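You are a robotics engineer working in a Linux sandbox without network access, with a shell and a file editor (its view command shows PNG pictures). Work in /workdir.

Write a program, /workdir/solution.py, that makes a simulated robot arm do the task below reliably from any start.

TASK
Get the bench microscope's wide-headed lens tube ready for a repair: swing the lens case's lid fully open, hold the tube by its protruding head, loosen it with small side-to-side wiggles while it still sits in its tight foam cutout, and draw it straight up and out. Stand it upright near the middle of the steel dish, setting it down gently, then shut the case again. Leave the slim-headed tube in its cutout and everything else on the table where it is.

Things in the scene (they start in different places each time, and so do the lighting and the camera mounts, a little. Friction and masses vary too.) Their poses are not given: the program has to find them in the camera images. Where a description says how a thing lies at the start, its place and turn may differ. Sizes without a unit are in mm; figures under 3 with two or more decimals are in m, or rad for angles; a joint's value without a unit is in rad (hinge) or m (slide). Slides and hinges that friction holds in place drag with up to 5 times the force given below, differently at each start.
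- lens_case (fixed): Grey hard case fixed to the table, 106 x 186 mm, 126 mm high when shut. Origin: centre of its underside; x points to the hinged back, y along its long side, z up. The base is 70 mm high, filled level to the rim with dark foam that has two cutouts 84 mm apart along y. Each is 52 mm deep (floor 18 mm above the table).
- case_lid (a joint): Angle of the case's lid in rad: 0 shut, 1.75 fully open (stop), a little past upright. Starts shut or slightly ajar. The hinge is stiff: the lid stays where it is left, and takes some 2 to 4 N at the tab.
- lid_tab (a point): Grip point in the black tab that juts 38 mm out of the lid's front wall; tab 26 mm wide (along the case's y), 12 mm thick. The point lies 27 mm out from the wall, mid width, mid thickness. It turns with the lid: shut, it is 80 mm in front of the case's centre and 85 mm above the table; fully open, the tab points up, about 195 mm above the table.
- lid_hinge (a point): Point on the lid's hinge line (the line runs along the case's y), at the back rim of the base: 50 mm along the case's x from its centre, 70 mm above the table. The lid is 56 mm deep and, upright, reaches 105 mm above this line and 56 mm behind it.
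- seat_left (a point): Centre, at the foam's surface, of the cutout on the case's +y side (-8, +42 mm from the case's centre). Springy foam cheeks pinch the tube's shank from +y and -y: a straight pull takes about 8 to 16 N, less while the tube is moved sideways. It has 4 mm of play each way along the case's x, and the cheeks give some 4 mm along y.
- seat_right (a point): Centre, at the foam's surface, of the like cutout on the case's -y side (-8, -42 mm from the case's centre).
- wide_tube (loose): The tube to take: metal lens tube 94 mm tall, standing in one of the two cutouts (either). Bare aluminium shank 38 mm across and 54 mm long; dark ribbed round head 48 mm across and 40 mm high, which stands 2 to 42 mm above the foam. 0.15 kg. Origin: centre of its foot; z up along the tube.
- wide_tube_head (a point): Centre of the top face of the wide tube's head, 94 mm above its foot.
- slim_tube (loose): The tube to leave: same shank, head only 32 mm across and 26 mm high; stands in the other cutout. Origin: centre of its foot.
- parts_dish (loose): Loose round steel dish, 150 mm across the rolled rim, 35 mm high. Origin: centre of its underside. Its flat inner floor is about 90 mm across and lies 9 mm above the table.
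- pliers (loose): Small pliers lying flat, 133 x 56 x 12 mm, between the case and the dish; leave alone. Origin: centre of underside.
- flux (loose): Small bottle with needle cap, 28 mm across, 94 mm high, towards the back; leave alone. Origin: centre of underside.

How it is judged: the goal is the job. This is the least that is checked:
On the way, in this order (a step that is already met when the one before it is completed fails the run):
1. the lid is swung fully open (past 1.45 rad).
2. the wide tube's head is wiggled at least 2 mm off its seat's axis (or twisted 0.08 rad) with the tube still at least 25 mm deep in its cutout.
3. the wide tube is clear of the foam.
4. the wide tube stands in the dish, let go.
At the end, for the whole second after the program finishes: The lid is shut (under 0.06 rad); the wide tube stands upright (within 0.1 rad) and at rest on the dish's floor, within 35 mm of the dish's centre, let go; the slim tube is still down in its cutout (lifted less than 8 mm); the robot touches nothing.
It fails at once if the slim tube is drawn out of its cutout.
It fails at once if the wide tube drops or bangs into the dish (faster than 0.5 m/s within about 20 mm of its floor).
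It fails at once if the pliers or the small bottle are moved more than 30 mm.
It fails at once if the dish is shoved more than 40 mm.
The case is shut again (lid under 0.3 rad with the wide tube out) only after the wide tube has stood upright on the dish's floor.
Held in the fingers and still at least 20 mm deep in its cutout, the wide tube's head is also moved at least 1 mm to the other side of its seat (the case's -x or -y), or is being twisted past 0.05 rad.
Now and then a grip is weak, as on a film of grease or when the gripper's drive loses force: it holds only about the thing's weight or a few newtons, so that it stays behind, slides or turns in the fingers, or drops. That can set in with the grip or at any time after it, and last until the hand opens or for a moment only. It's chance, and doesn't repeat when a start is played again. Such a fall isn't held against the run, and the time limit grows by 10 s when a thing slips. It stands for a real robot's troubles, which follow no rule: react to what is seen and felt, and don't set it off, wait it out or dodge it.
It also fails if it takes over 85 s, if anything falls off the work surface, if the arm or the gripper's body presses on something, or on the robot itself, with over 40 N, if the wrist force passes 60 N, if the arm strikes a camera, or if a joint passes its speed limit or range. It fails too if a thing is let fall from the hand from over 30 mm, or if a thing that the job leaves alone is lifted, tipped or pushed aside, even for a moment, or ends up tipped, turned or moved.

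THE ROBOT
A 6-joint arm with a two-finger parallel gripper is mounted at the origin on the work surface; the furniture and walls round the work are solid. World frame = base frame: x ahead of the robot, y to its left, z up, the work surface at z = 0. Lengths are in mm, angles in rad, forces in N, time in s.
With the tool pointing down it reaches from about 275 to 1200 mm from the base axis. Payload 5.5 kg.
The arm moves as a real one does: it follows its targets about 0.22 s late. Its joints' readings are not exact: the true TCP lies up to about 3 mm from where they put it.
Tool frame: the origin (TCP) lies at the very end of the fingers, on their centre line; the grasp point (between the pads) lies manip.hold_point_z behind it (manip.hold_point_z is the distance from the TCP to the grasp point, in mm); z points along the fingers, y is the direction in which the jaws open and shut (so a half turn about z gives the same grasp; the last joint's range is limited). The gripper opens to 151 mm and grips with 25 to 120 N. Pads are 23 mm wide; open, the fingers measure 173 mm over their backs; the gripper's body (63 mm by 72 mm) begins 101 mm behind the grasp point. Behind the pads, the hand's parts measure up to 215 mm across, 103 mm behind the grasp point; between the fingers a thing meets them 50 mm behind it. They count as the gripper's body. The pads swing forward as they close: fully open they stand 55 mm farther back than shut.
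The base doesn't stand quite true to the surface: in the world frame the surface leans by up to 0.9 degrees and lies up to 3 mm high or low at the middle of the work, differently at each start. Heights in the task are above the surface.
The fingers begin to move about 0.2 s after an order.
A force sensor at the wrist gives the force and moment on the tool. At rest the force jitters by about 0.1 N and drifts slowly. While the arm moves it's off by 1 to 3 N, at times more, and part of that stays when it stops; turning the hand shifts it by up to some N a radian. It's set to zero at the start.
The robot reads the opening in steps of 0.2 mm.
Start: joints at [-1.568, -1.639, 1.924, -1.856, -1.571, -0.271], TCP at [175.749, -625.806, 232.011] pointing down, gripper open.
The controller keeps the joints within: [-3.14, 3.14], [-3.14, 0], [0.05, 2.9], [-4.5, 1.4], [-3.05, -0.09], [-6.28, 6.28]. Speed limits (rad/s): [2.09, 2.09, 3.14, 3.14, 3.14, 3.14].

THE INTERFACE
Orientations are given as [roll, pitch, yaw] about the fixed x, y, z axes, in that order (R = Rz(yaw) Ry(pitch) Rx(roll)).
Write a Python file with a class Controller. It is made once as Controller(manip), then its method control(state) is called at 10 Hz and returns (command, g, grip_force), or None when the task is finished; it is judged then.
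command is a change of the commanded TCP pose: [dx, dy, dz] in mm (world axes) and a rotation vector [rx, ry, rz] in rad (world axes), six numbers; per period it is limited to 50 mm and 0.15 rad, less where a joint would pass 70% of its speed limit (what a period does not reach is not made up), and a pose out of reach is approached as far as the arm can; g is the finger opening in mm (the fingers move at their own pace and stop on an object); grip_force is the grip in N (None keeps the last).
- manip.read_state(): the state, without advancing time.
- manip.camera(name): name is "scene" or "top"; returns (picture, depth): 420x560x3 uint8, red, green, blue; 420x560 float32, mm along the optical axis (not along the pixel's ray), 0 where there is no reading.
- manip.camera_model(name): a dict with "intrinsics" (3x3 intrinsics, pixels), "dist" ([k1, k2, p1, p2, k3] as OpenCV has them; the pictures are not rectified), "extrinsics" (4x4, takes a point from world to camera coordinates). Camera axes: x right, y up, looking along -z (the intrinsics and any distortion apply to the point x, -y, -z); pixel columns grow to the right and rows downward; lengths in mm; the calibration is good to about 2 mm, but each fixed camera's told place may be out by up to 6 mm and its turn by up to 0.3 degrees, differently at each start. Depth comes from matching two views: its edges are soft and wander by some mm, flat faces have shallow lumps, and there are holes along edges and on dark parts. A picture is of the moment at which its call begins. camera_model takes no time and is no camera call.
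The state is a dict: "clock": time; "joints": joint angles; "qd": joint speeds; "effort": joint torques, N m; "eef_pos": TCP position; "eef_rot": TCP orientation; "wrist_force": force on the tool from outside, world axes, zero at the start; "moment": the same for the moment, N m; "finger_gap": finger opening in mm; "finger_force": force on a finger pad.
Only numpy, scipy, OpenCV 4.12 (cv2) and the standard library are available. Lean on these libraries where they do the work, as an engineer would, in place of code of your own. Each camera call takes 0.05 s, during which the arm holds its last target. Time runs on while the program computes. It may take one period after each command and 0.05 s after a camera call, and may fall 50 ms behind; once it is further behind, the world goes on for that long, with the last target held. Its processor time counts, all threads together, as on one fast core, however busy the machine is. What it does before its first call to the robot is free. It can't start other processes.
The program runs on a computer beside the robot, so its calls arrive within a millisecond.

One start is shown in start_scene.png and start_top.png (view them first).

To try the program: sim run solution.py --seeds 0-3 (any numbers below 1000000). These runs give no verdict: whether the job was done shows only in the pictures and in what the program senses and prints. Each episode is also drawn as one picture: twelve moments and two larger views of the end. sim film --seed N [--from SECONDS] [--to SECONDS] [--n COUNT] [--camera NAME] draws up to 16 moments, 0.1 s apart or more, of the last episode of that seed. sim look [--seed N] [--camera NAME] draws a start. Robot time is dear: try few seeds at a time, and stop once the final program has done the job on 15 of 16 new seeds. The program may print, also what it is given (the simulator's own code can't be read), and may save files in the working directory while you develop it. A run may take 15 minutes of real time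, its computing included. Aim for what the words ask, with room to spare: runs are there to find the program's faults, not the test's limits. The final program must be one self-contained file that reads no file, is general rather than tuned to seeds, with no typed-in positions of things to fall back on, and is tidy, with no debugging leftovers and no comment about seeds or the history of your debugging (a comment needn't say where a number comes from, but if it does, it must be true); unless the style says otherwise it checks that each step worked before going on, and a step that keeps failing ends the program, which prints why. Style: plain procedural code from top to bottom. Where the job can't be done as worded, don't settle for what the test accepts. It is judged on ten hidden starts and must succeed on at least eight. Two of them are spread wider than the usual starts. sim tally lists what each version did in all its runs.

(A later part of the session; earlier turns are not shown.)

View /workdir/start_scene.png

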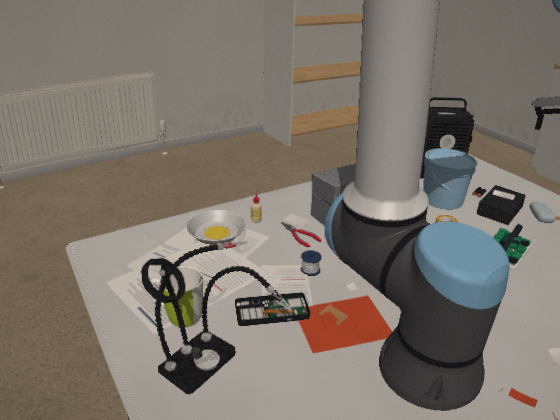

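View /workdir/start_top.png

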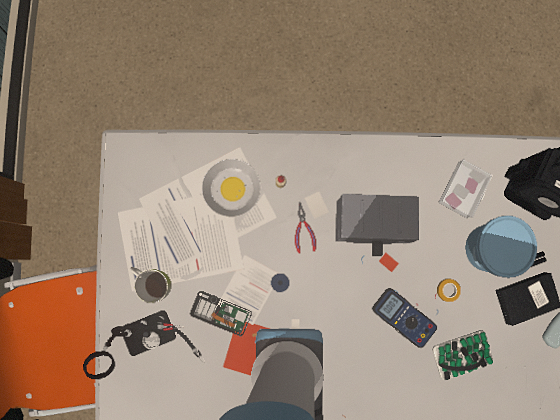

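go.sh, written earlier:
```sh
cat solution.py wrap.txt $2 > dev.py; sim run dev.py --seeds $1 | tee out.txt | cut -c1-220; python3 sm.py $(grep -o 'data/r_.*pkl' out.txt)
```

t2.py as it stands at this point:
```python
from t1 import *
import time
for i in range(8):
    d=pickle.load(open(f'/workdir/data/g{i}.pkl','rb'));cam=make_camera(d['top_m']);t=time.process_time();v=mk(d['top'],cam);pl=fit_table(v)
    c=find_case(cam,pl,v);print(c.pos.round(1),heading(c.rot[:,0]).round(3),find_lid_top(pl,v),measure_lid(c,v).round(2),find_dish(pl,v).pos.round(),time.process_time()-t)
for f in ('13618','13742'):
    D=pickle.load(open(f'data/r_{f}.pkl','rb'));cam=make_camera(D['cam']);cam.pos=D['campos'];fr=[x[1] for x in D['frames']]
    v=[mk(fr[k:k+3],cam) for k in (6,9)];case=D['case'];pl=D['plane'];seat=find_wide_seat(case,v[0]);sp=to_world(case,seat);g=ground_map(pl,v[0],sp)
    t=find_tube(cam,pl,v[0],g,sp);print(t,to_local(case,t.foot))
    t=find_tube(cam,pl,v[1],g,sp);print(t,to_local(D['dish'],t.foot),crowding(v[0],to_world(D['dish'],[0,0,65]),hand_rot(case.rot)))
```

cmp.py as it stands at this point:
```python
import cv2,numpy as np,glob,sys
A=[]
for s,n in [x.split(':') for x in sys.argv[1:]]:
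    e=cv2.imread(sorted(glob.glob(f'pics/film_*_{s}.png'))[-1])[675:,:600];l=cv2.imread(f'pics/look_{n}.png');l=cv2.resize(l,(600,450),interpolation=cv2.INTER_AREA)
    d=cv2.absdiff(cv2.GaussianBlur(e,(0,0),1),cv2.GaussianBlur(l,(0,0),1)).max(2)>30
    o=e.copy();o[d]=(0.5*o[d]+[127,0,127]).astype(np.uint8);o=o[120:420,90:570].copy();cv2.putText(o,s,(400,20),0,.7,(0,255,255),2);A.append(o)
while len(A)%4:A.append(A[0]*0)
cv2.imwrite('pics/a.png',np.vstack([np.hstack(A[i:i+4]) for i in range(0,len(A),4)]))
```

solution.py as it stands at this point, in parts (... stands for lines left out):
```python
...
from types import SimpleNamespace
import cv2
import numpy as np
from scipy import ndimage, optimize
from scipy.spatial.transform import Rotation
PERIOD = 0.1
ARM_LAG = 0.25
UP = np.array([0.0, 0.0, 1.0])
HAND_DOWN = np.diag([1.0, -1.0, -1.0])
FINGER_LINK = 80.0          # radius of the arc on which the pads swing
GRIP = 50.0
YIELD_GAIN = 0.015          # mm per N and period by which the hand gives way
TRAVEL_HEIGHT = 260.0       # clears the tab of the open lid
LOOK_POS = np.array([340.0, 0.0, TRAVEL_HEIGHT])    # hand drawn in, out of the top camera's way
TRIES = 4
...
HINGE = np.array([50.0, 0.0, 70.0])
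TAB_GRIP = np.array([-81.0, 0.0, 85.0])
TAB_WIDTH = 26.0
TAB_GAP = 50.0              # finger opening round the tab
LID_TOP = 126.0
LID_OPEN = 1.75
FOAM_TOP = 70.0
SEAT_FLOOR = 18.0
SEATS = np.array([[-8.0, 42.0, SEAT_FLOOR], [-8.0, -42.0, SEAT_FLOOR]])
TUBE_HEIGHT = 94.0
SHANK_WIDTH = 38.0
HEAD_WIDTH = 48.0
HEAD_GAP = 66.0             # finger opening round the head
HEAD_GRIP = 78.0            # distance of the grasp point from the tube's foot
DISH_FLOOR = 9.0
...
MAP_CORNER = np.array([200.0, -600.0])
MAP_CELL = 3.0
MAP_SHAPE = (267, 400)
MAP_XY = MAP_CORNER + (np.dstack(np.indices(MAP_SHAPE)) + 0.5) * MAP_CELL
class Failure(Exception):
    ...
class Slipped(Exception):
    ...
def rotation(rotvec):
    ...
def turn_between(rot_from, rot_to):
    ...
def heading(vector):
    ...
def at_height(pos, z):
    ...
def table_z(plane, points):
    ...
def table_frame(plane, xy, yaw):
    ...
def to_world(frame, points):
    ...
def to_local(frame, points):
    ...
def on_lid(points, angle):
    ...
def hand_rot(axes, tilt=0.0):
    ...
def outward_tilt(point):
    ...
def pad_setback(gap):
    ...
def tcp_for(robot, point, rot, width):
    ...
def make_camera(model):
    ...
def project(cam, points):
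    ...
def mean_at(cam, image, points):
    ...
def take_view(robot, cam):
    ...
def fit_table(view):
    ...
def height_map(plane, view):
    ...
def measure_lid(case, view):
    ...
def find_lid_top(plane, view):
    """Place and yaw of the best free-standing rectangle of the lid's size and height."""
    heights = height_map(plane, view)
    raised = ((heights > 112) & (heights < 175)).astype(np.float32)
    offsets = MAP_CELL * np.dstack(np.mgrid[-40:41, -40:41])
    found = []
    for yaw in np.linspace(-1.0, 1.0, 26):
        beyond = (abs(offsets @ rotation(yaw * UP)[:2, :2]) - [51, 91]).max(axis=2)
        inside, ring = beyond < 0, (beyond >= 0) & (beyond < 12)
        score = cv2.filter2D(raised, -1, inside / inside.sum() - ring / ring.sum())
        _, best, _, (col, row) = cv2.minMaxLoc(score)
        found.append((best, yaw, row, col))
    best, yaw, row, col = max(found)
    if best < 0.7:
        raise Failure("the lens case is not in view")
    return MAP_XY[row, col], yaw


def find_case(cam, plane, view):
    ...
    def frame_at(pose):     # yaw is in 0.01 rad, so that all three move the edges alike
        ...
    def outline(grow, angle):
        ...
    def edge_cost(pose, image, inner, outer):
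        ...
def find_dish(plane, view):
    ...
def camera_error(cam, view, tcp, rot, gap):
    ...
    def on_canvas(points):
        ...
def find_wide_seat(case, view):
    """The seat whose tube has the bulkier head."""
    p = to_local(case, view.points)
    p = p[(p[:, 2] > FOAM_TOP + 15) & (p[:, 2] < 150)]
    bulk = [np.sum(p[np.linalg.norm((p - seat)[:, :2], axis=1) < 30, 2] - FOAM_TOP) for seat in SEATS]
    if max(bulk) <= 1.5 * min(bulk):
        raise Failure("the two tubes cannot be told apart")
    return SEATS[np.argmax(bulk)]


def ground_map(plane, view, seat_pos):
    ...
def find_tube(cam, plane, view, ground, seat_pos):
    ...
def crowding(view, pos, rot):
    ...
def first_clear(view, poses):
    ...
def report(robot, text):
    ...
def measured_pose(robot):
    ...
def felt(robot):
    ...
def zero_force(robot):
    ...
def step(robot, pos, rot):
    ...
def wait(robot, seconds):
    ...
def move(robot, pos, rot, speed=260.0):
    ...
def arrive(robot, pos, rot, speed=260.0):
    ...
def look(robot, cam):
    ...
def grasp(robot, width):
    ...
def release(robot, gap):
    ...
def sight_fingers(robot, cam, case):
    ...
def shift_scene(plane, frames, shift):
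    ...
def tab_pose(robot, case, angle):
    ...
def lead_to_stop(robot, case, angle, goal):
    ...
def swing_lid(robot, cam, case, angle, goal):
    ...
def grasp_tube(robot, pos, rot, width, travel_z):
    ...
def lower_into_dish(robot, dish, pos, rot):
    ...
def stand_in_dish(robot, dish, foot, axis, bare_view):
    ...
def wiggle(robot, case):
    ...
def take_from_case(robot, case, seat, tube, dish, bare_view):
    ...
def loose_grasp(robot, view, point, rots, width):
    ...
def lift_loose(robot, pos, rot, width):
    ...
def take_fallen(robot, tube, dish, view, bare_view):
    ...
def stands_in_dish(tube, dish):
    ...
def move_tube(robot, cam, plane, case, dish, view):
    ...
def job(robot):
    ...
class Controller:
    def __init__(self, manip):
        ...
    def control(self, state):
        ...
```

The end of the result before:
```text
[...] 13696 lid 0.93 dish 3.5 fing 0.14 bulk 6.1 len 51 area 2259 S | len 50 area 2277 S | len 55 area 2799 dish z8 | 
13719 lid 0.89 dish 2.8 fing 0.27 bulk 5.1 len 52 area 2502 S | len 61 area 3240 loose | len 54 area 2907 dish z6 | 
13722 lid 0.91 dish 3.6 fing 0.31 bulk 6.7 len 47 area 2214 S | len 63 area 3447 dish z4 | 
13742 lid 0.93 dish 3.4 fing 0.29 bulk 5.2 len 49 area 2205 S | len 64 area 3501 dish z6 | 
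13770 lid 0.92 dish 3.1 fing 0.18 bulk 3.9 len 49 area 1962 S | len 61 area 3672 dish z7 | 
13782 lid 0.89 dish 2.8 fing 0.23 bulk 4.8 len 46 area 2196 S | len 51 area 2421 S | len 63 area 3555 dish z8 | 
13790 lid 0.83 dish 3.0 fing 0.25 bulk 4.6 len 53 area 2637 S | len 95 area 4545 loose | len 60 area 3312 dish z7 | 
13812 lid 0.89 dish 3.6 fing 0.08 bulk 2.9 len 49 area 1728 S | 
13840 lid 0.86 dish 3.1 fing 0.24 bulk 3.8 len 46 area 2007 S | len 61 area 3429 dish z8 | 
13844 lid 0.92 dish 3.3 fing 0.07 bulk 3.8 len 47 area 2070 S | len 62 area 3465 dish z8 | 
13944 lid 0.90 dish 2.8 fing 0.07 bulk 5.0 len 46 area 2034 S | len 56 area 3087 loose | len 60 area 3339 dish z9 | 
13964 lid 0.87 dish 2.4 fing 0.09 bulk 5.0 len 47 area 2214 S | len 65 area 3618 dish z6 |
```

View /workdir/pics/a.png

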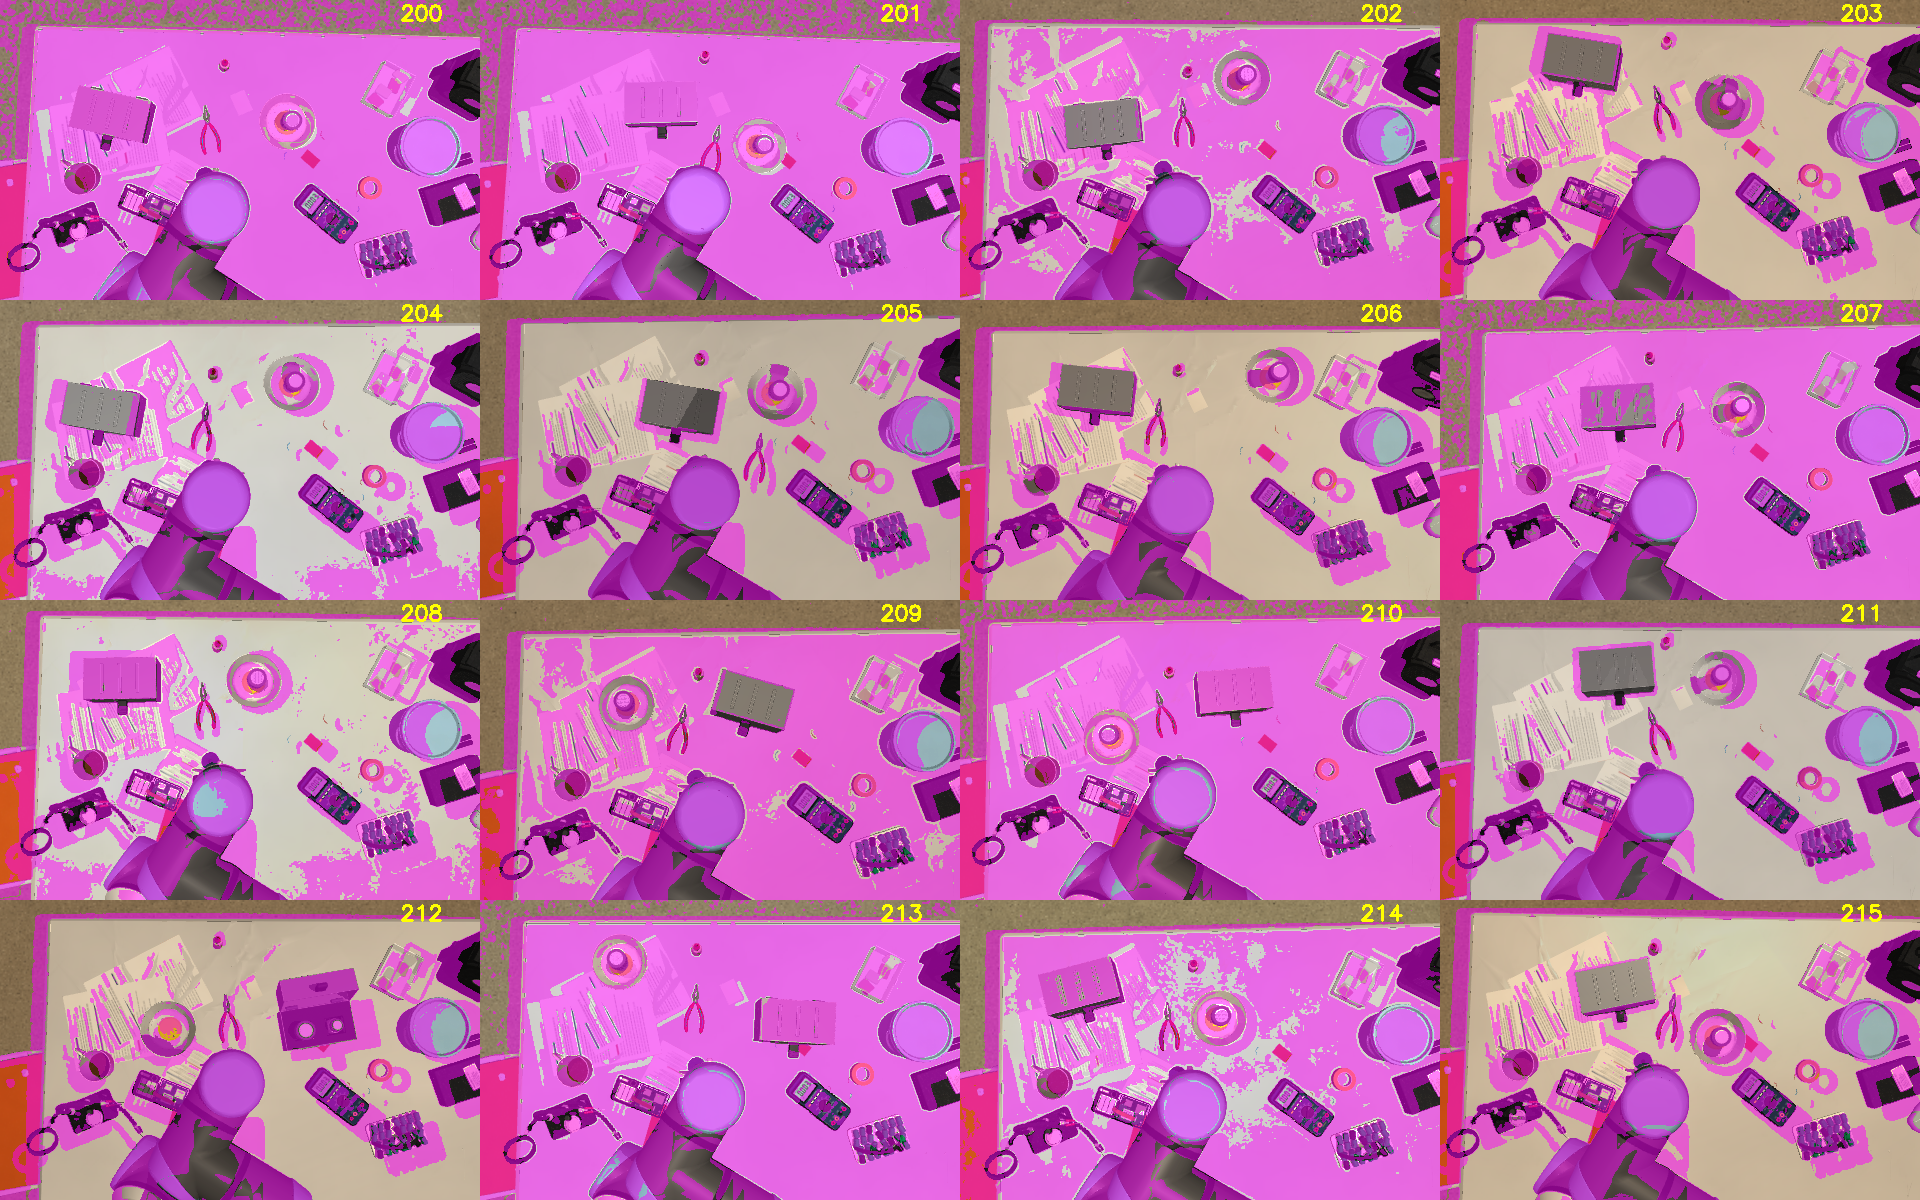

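```bash
cd /workdir; sed -i 's/if best < 0.7:/if best < 0.6:/; s/max(bulk) <= 1.5 \* min(bulk)/max(bulk) <= 1.3 * min(bulk)/' solution.py; bash go.sh 212 | head -14; cat > cmp2.py <<'E'
import cv2,numpy as np,pickle
A=[]
for f in '13812 13618 13840 13770 13578 13696 13722 13844 13628'.split():
    fr=[x[1][0] for x in pickle.load(open(f'data/r_{f}.pkl','rb'))['frames']]
    a,b=np.mean(fr[:3],0),np.mean(fr[-3:],0);b2=b*np.median(a[130:300]/np.maximum(b[130:300],1),axis=(0,1))
    d=abs(a-b2).max(2)>25;o=b[...,::-1].copy();o[d]=.5*o[d]+[127,0,127];A.append(cv2.resize(o[110:370,90:530].astype(np.uint8),None,fx=1.4,fy=1.4))
cv2.imwrite('pics/a.png',np.vstack([np.hstack(A[i:i+3]) for i in (0,3,6)]))
E
python3 cmp2.py
```

View /workdir/pics/a.png

```text
seed 212: ran (52.69 s, 0.24 s of it while the program computed)
  peaks (forces smoothed over 0.04 s; joint_speed as a share of its limit): {'wrist_N': 20.75, 'joint_speed': 0.57}
  printed:
      3.5 s  case at [ 460. -244.    0.], lid at 0.05 rad, dish at [452. 154.  -0.]
     16.8 s  lid seen at 1.75 rad, its stop felt
     25.0 s  tube wiggled from -3.0 to 3.6 mm
     27.2 s  tube drawn out
     34.6 s  dish's floor felt -0.9 mm from where it was seen
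     37.4 s  tube seen standing 2 mm from the dish's middle
     51.2 s  lid seen at 0.02 rad, its stop felt
     51.2 s  done
    data/r_13812.pkl
seed 212 drawn, picture: /workdir/pics/film_46_212.png
1 run
Exception ignored on flushing sys.stdout:
BrokenPipeError: [Errno 32] Broken pipe
```

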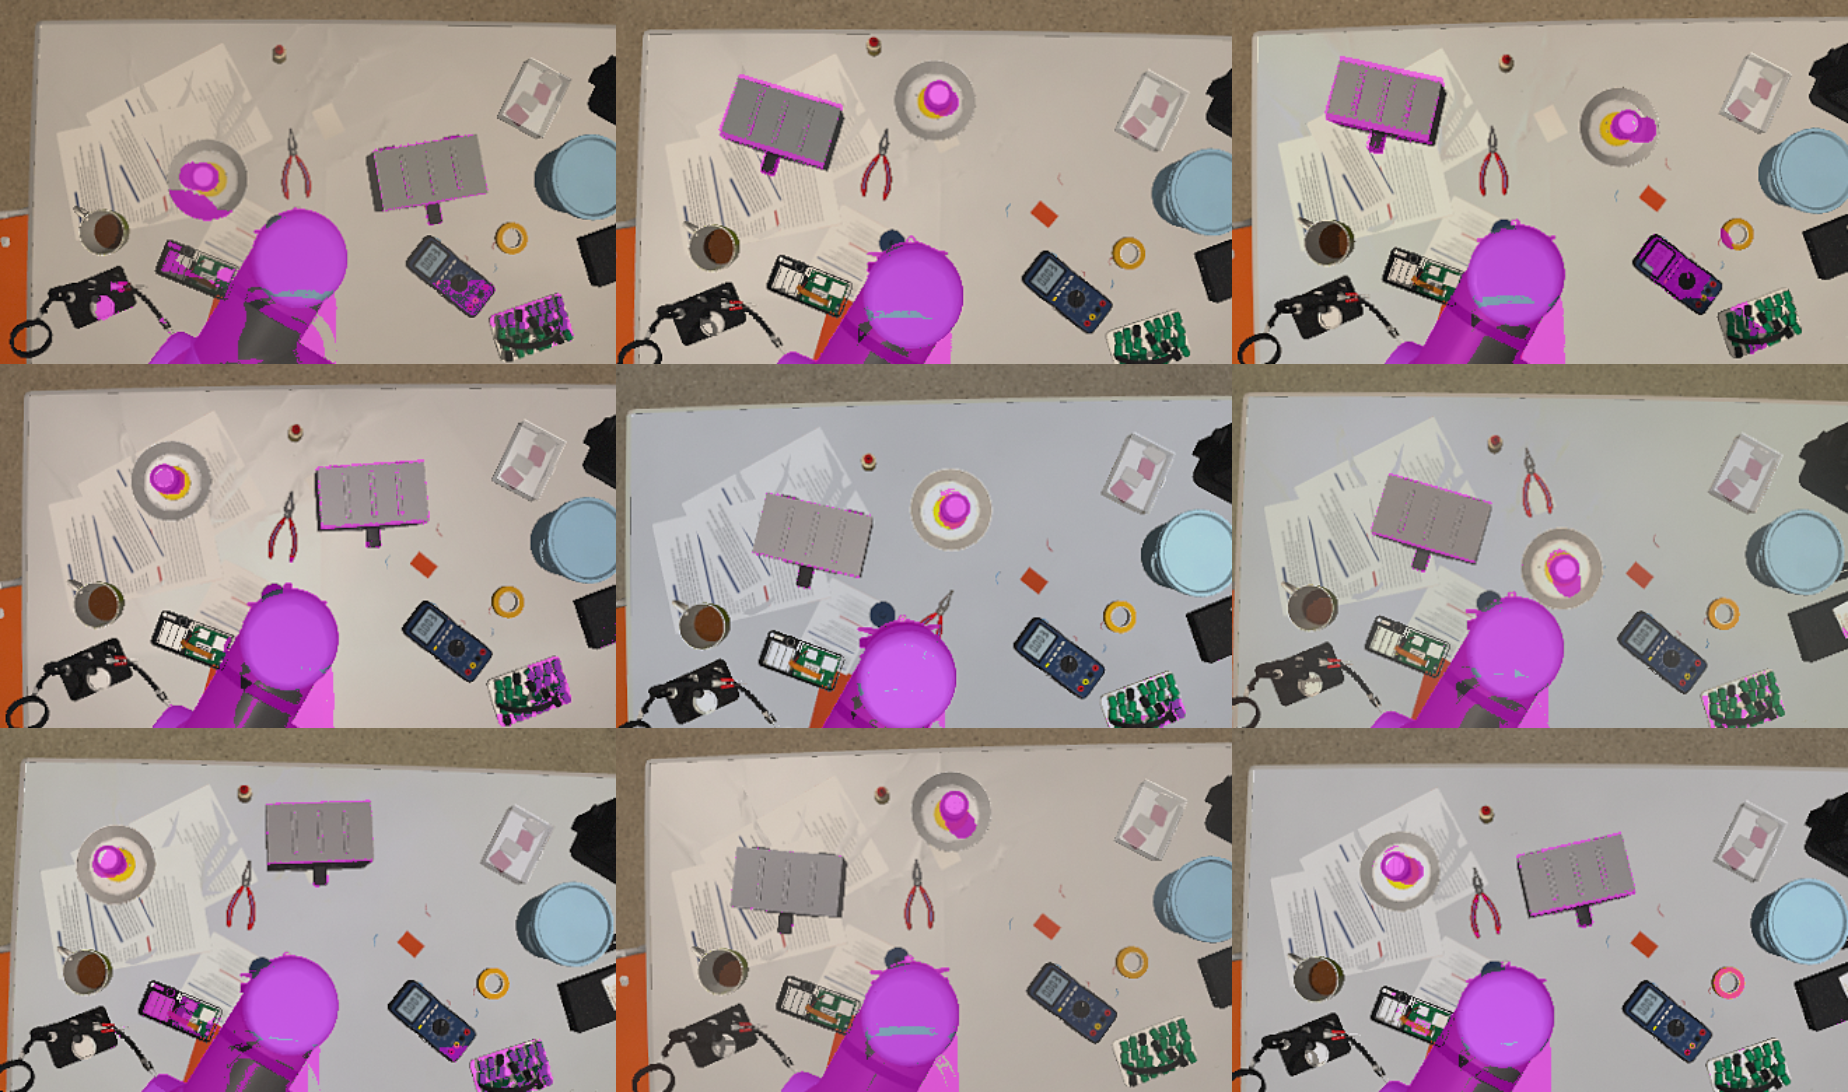

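```bash
cd /workdir; md5sum solution.py; sim run solution.py --seeds 300-307 > f1.txt; cut -c1-200 f1.txt | sed 's/  peaks.*limit)//' | grep -v 'printed\|drawn'
```

```text
25ce557ab8930d5836875180c270f3c8  solution.py
seed 300: ran (55.81 s, 0.26 s of it while the program computed)
: {'wrist_N': 27.52, 'joint_speed': 0.69}
      3.9 s  case at [619. -72.  -1.], lid at 0.01 rad, dish at [641. 312.   1.]
     18.2 s  lid seen at 1.75 rad, its stop felt
     26.4 s  tube wiggled from -2.9 to 3.7 mm
     35.8 s  dish's floor felt -0.2 mm from where it was seen
     39.3 s  tube seen standing 5 mm from the dish's middle
     54.4 s  lid seen at 0.00 rad, its stop felt
     54.4 s  done
seed 301: ran (69.17 s, 0.27 s of it while the program computed)
: {'wrist_N': 19.52, 'joint_speed': 0.61}
      3.7 s  case at [ 558. -118.    1.], lid at 0.12 rad, dish at [616. 137.  -1.]
     18.0 s  lid seen at 1.75 rad, its stop felt
     26.2 s  tube wiggled from -3.5 to 3.2 mm
     27.4 s  the tube slipped from the fingers
     30.4 s  tube seen with its foot at [ 563. -162.   21.] and its axis along [0.02 0.   1.  ]
     38.7 s  tube wiggled from -3.3 to 3.1 mm
     48.3 s  dish's floor felt -1.0 mm from where it was seen
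     51.3 s  tube seen standing 1 mm from the dish's middle
     67.7 s  lid seen at 0.00 rad, its stop felt
     67.7 s  done
seed 302: ran (55.02 s, 0.27 s of it while the program computed)
: {'wrist_N': 20.49, 'joint_speed': 0.63}
      3.5 s  case at [ 525. -186.   -0.], lid at 0.04 rad, dish at [461. 122.   0.]
     17.6 s  lid seen at 1.75 rad, its stop felt
     25.9 s  tube wiggled from -2.6 to 4.0 mm
     35.1 s  dish's floor felt 0.8 mm from where it was seen
     37.9 s  tube seen standing 2 mm from the dish's middle
     53.6 s  lid seen at 0.00 rad, its stop felt
     53.6 s  done
seed 303: ran (55.93 s, 0.28 s of it while the program computed)
: {'wrist_N': 30.05, 'joint_speed': 0.66}
      3.4 s  case at [ 554. -194.    0.], lid at 0.08 rad, dish at [557. 264.  -0.]
     17.0 s  lid seen at 1.75 rad, its stop felt
     25.2 s  tube wiggled from -3.4 to 3.1 mm
     35.0 s  dish's floor felt -0.8 mm from where it was seen
     38.3 s  tube seen standing 6 mm from the dish's middle
     54.5 s  lid seen at 0.00 rad, its stop felt
     54.5 s  done
seed 304: ran (54.4 s, 0.25 s of it while the program computed)
: {'wrist_N': 29.21, 'joint_speed': 0.62}
      4.6 s  case at [514. 174.   2.], lid at 0.09 rad, dish at [ 541. -210.   -2.]
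     17.1 s  lid seen at 1.75 rad, its stop felt
     25.3 s  tube wiggled from -2.9 to 3.7 mm
     34.4 s  dish's floor felt 1.2 mm from where it was seen
     37.4 s  tube seen standing 5 mm from the dish's middle
     53.0 s  lid seen at 0.00 rad, its stop felt
     53.0 s  done
seed 305: ran (57.13 s, 0.28 s of it while the program computed)
: {'wrist_N': 19.22, 'joint_speed': 0.64}
      3.5 s  case at [ 550. -227.   -4.], lid at 0.15 rad, dish at [628. 269.   4.]
     17.8 s  lid seen at 1.75 rad, its stop felt
     26.0 s  tube wiggled from -3.4 to 3.1 mm
     36.1 s  dish's floor felt -1.6 mm from where it was seen
     39.5 s  tube seen standing 4 mm from the dish's middle
     55.7 s  lid seen at 0.00 rad, its stop felt
     55.7 s  done
seed 306: ran (53.9 s, 0.25 s of it while the program computed)
: {'wrist_N': 22.26, 'joint_speed': 0.63}
      3.6 s  case at [ 550. -203.   -4.], lid at 0.13 rad, dish at [583. 279.   4.]
     16.6 s  lid seen at 1.75 rad, its stop felt
     25.1 s  tube wiggled from -2.7 to 3.9 mm
     35.4 s  dish's floor felt -1.7 mm from where it was seen
     38.7 s  tube seen standing 6 mm from the dish's middle
     52.5 s  lid seen at 0.00 rad, its stop felt
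     52.5 s  done
seed 307: ran (54.2 s, 0.25 s of it while the program computed)
: {'wrist_N': 24.53, 'joint_speed': 0.63}
      4.4 s  case at [564. 128.   2.], lid at 0.11 rad, dish at [ 557. -143.   -2.]
     17.8 s  lid seen at 1.75 rad, its stop felt
     25.9 s  tube wiggled from -3.2 to 3.4 mm
     34.5 s  dish's floor felt 1.8 mm from where it was seen
     37.4 s  tube seen standing 5 mm from the dish's middle
     52.8 s  lid seen at 0.00 rad, its stop felt
     52.8 s  done
8 run
```

```bash
cd /workdir; sim run solution.py --seeds 308-315 > f2.txt; cut -c1-200 f2.txt | sed 's/  peaks.*limit)//' | grep -v 'printed\|drawn'; python3 - <<'E'
import cv2,numpy as np,glob
A=[]
for s in range(300,316):
    e=cv2.imread(sorted(glob.glob(f'pics/film_*_{s}.png'))[-1]);o=e[675:,:600][130:400,100:560].copy();cv2.putText(o,str(s),(390,20),0,.7,(0,255,255),2);A.append(o)
cv2.imwrite('pics/a.png',np.vstack([np.hstack(A[i:i+4]) for i in range(0,16,4)]))
E
sim tally
```

View /workdir/pics/a.png

```text
seed 308: ran (55.31 s, 0.26 s of it while the program computed)
: {'wrist_N': 19.88, 'joint_speed': 0.58}
      3.4 s  case at [ 453. -200.   -0.], lid at 0.17 rad, dish at [485. 196.   0.]
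     16.4 s  lid seen at 1.75 rad, its stop felt
     24.6 s  tube wiggled from -3.1 to 3.4 mm
     34.4 s  dish's floor felt -0.8 mm from where it was seen
     37.3 s  tube seen standing 1 mm from the dish's middle
     53.9 s  lid seen at 0.00 rad, its stop felt
     53.9 s  done
seed 309: ran (55.61 s, 0.26 s of it while the program computed)
: {'wrist_N': 28.49, 'joint_speed': 0.64}
      4.7 s  case at [533. 207.   2.], lid at 0.06 rad, dish at [523. -92.  -2.]
     18.9 s  lid seen at 1.75 rad, its stop felt
     27.1 s  tube wiggled from -2.9 to 3.8 mm
     34.2 s  dish's floor felt 15.2 mm from where it was seen
     37.0 s  tube seen standing 2 mm from the dish's middle
     54.2 s  lid seen at 0.00 rad, its stop felt
     54.2 s  done
seed 310: ran (56.71 s, 0.26 s of it while the program computed)
: {'wrist_N': 26.9, 'joint_speed': 0.62}
      4.6 s  case at [522. 186.  -3.], lid at 0.04 rad, dish at [ 494. -230.    3.]
     18.1 s  lid seen at 1.75 rad, its stop felt
     26.4 s  tube wiggled from -3.0 to 3.7 mm
     36.0 s  dish's floor felt 0.4 mm from where it was seen
     38.9 s  tube seen standing 4 mm from the dish's middle
     55.3 s  lid seen at 0.00 rad, its stop felt
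     55.3 s  done
seed 311: ran (54.6 s, 0.25 s of it while the program computed)
: {'wrist_N': 27.04, 'joint_speed': 0.69}
      4.7 s  case at [584. 174.  -1.], lid at 0.14 rad, dish at [ 586. -253.    1.]
     17.9 s  lid seen at 1.75 rad, its stop felt
     26.1 s  tube wiggled from -3.1 to 3.5 mm
     35.2 s  dish's floor felt 1.4 mm from where it was seen
     38.4 s  tube seen standing 6 mm from the dish's middle
     53.1 s  lid seen at 0.00 rad, its stop felt
     53.1 s  done
seed 312: ran (55.51 s, 0.26 s of it while the program computed)
: {'wrist_N': 28.19, 'joint_speed': 0.65}
      4.2 s  case at [580.  82.  -2.], lid at 0.00 rad, dish at [ 453. -209.    2.]
     18.5 s  lid seen at 1.75 rad, its stop felt
     26.6 s  tube wiggled from -3.1 to 3.6 mm
     35.6 s  dish's floor felt 0.8 mm from where it was seen
     38.4 s  tube seen standing 3 mm from the dish's middle
     54.1 s  lid seen at 0.00 rad, its stop felt
     54.1 s  done
seed 313: ran (60.81 s, 0.26 s of it while the program computed)
: {'wrist_N': 38.95, 'joint_speed': 0.65}
      5.1 s  case at [529. 301.  -0.], lid at 0.06 rad, dish at [ 541. -216.    0.]
     19.9 s  lid seen at 1.75 rad, its stop felt
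     28.3 s  tube wiggled from -3.1 to 3.7 mm
     37.5 s  dish's floor felt 2.3 mm from where it was seen
     40.5 s  tube seen standing 5 mm from the dish's middle
     59.4 s  lid seen at 0.00 rad, its stop felt
     59.4 s  done
seed 314: ran (54.2 s, 0.25 s of it while the program computed)
: {'wrist_N': 22.12, 'joint_speed': 0.63}
      3.4 s  case at [ 508. -269.   -1.], lid at 0.11 rad, dish at [594. 119.   1.]
     17.4 s  lid seen at 1.75 rad, its stop felt
     25.6 s  tube wiggled from -3.0 to 3.7 mm
     35.1 s  dish's floor felt -0.1 mm from where it was seen
     38.0 s  tube seen standing 8 mm from the dish's middle
     52.8 s  lid seen at 0.00 rad, its stop felt
     52.8 s  done
seed 315: ran (56.39 s, 0.24 s of it while the program computed)
: {'wrist_N': 24.07, 'joint_speed': 0.64}
      4.8 s  case at [633. 214.   1.], lid at 0.11 rad, dish at [ 454. -134.   -1.]
     19.5 s  lid seen at 1.75 rad, its stop felt
     28.1 s  tube wiggled from -2.9 to 3.7 mm
     37.4 s  dish's floor felt 0.8 mm from where it was seen
     40.1 s  tube seen standing 3 mm from the dish's middle
     54.9 s  lid seen at 0.00 rad, its stop felt
     54.9 s  done
8 run
versions 1-2: 10 runs
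version 3, dev.py: 2 runs, on seeds 0-1; peak wrist force 34 N, highest fall 0 mm, largest shift of a thing to be left alone 0 mm
version 4, dev.py: 4 runs, on seeds 0,2-4; peak wrist force 31 N, highest fall 0 mm, largest shift of a thing to be left alone 0 mm
version 5, dev.py: 1 runs, on seeds 5; peak wrist force 30 N, highest fall 0 mm, largest shift of a thing to be left alone 0 mm
version 6, dev.py: 2 runs, on seeds 6-7; peak wrist force 25 N, highest fall 98 mm, largest shift of a thing to be left alone 3 mm
version 7, dev.py: 3 runs, on seeds 7-9; peak wrist force 27 N, highest fall 107 mm, largest shift of a thing to be left alone 166 mm
version 8, dev.py: 1 runs, on seeds 7; peak wrist force 34 N, highest fall 65 mm, largest shift of a thing to be left alone 5 mm
version 9, dev.py: 1 runs, on seeds 10; peak wrist force 36 N, highest fall 0 mm, largest shift of a thing to be left alone 0 mm
version 10, dev.py: 4 runs, on seeds 100-103; peak wrist force 30 N, highest fall 0 mm, largest shift of a thing to be left alone 0 mm
version 11, solution.py: 16 runs, on seeds 200-215; peak wrist force 33 N, highest fall 0 mm, largest shift of a thing to be left alone 0 mm
version 12, dev.py: 1 runs, on seeds 212; peak wrist force 18 N, highest fall 0 mm, largest shift of a thing to be left alone 0 mm
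version 13, dev.py: 1 runs, on seeds 212; peak wrist force 21 N, highest fall 0 mm, largest shift of a thing to be left alone 0 mm
version 14, solution.py as it stands: 16 runs, on seeds 300-315; peak wrist force 39 N, highest fall 0 mm, largest shift of a thing to be left alone 0 mm
```

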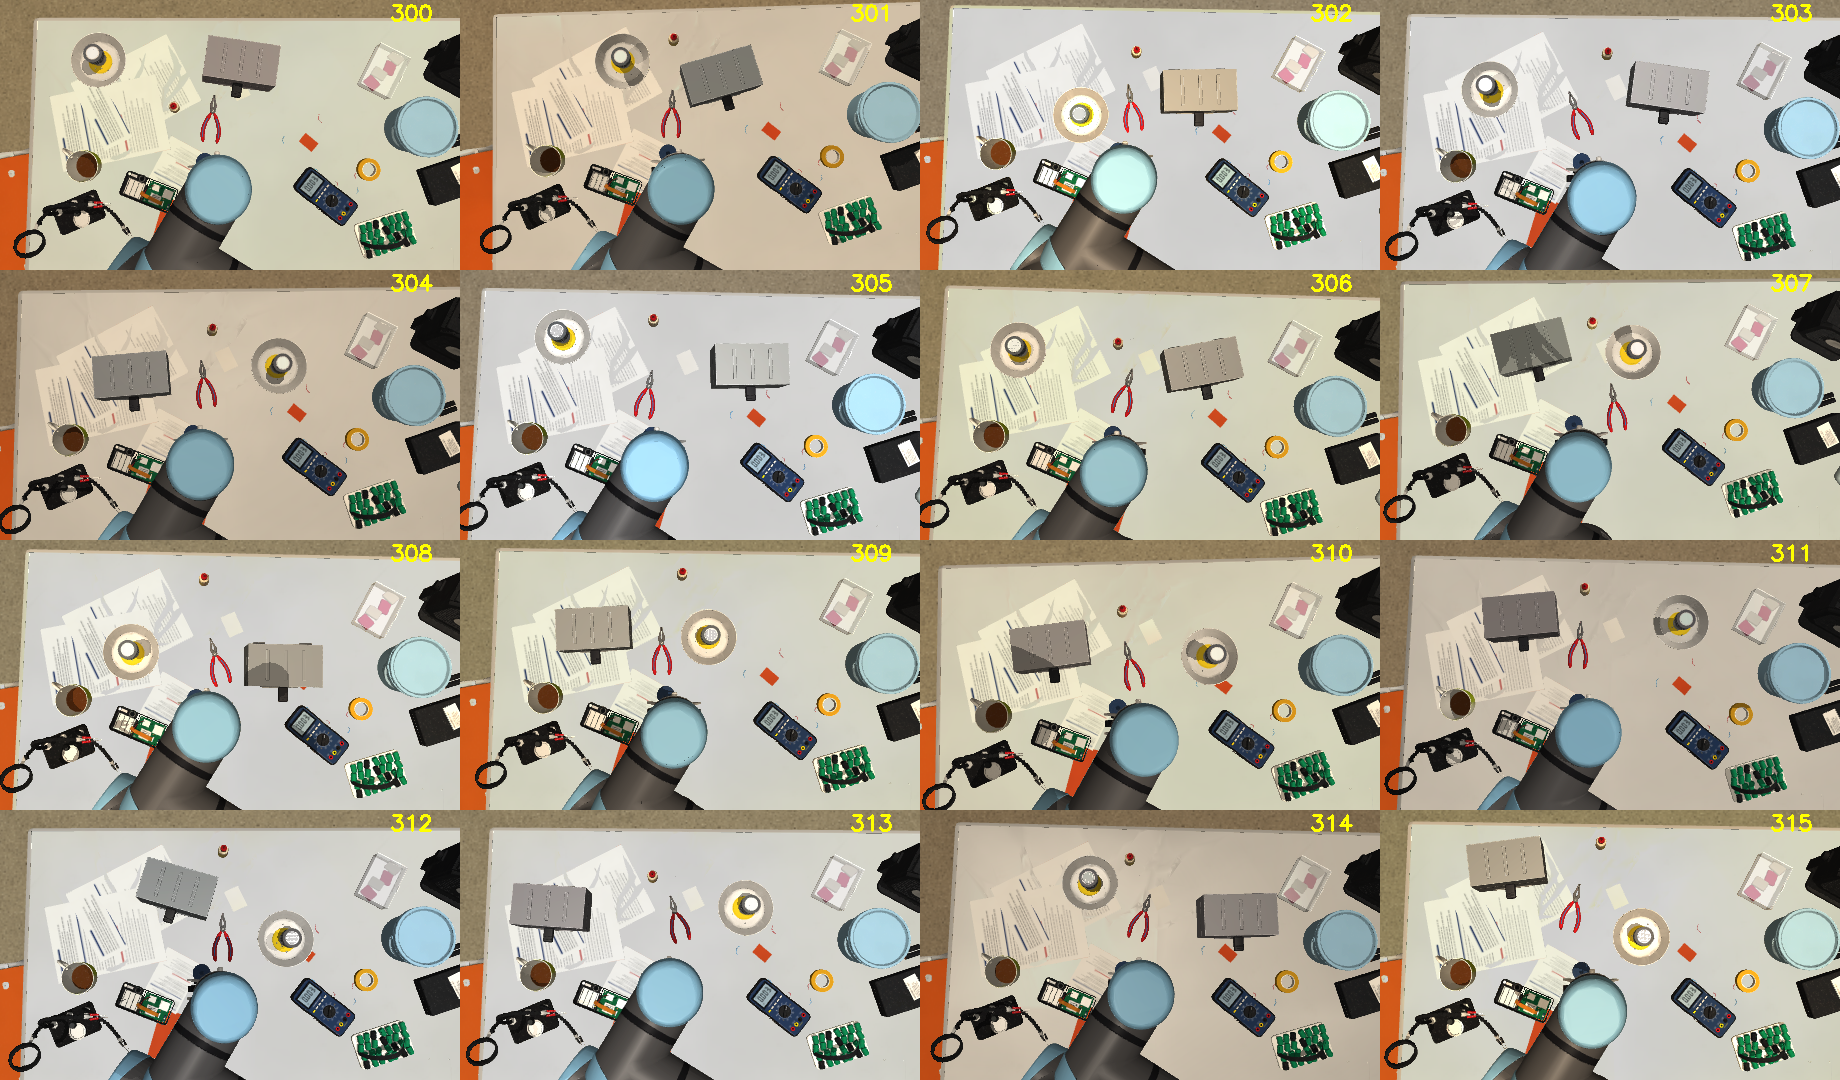

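```bash
cd /workdir; python3 - <<'E'
import cv2,numpy as np,pickle
R=[]
for f in ('13719','13790'):
    fr=pickle.load(open(f'data/r_{f}.pkl','rb'))['frames'];row=[]
    for k in (6,9,12):
        o=cv2.resize(fr[k][1][0][110:340,130:480,::-1],None,fx=1.7,fy=1.7);cv2.putText(o,'%.0f s'%fr[k][0]['clock'],(10,25),0,.7,(0,255,255),2);row.append(o)
    R.append(np.hstack(row))
cv2.imwrite('pics/a.png',np.vstack(R))
E
md5sum solution.py; python3 -m pyflakes solution.py 2>&1 | head; grep -n -i 'seed\|debug\|open(' solution.py; wc -l solution.py
```

View /workdir/pics/a.png

```text
25ce557ab8930d5836875180c270f3c8  solution.py
726 solution.py
```

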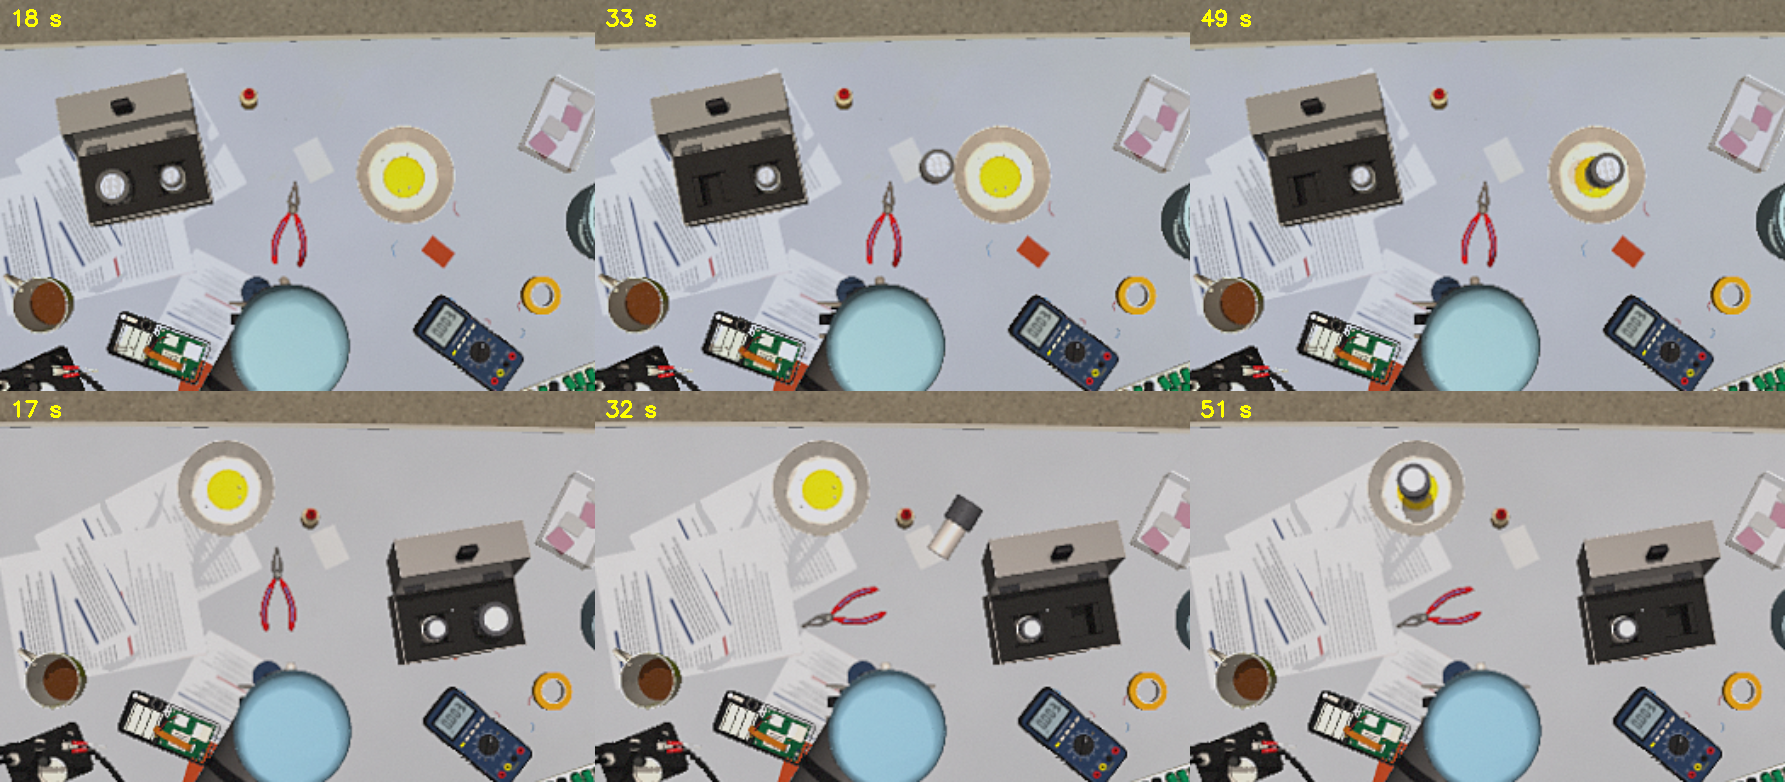

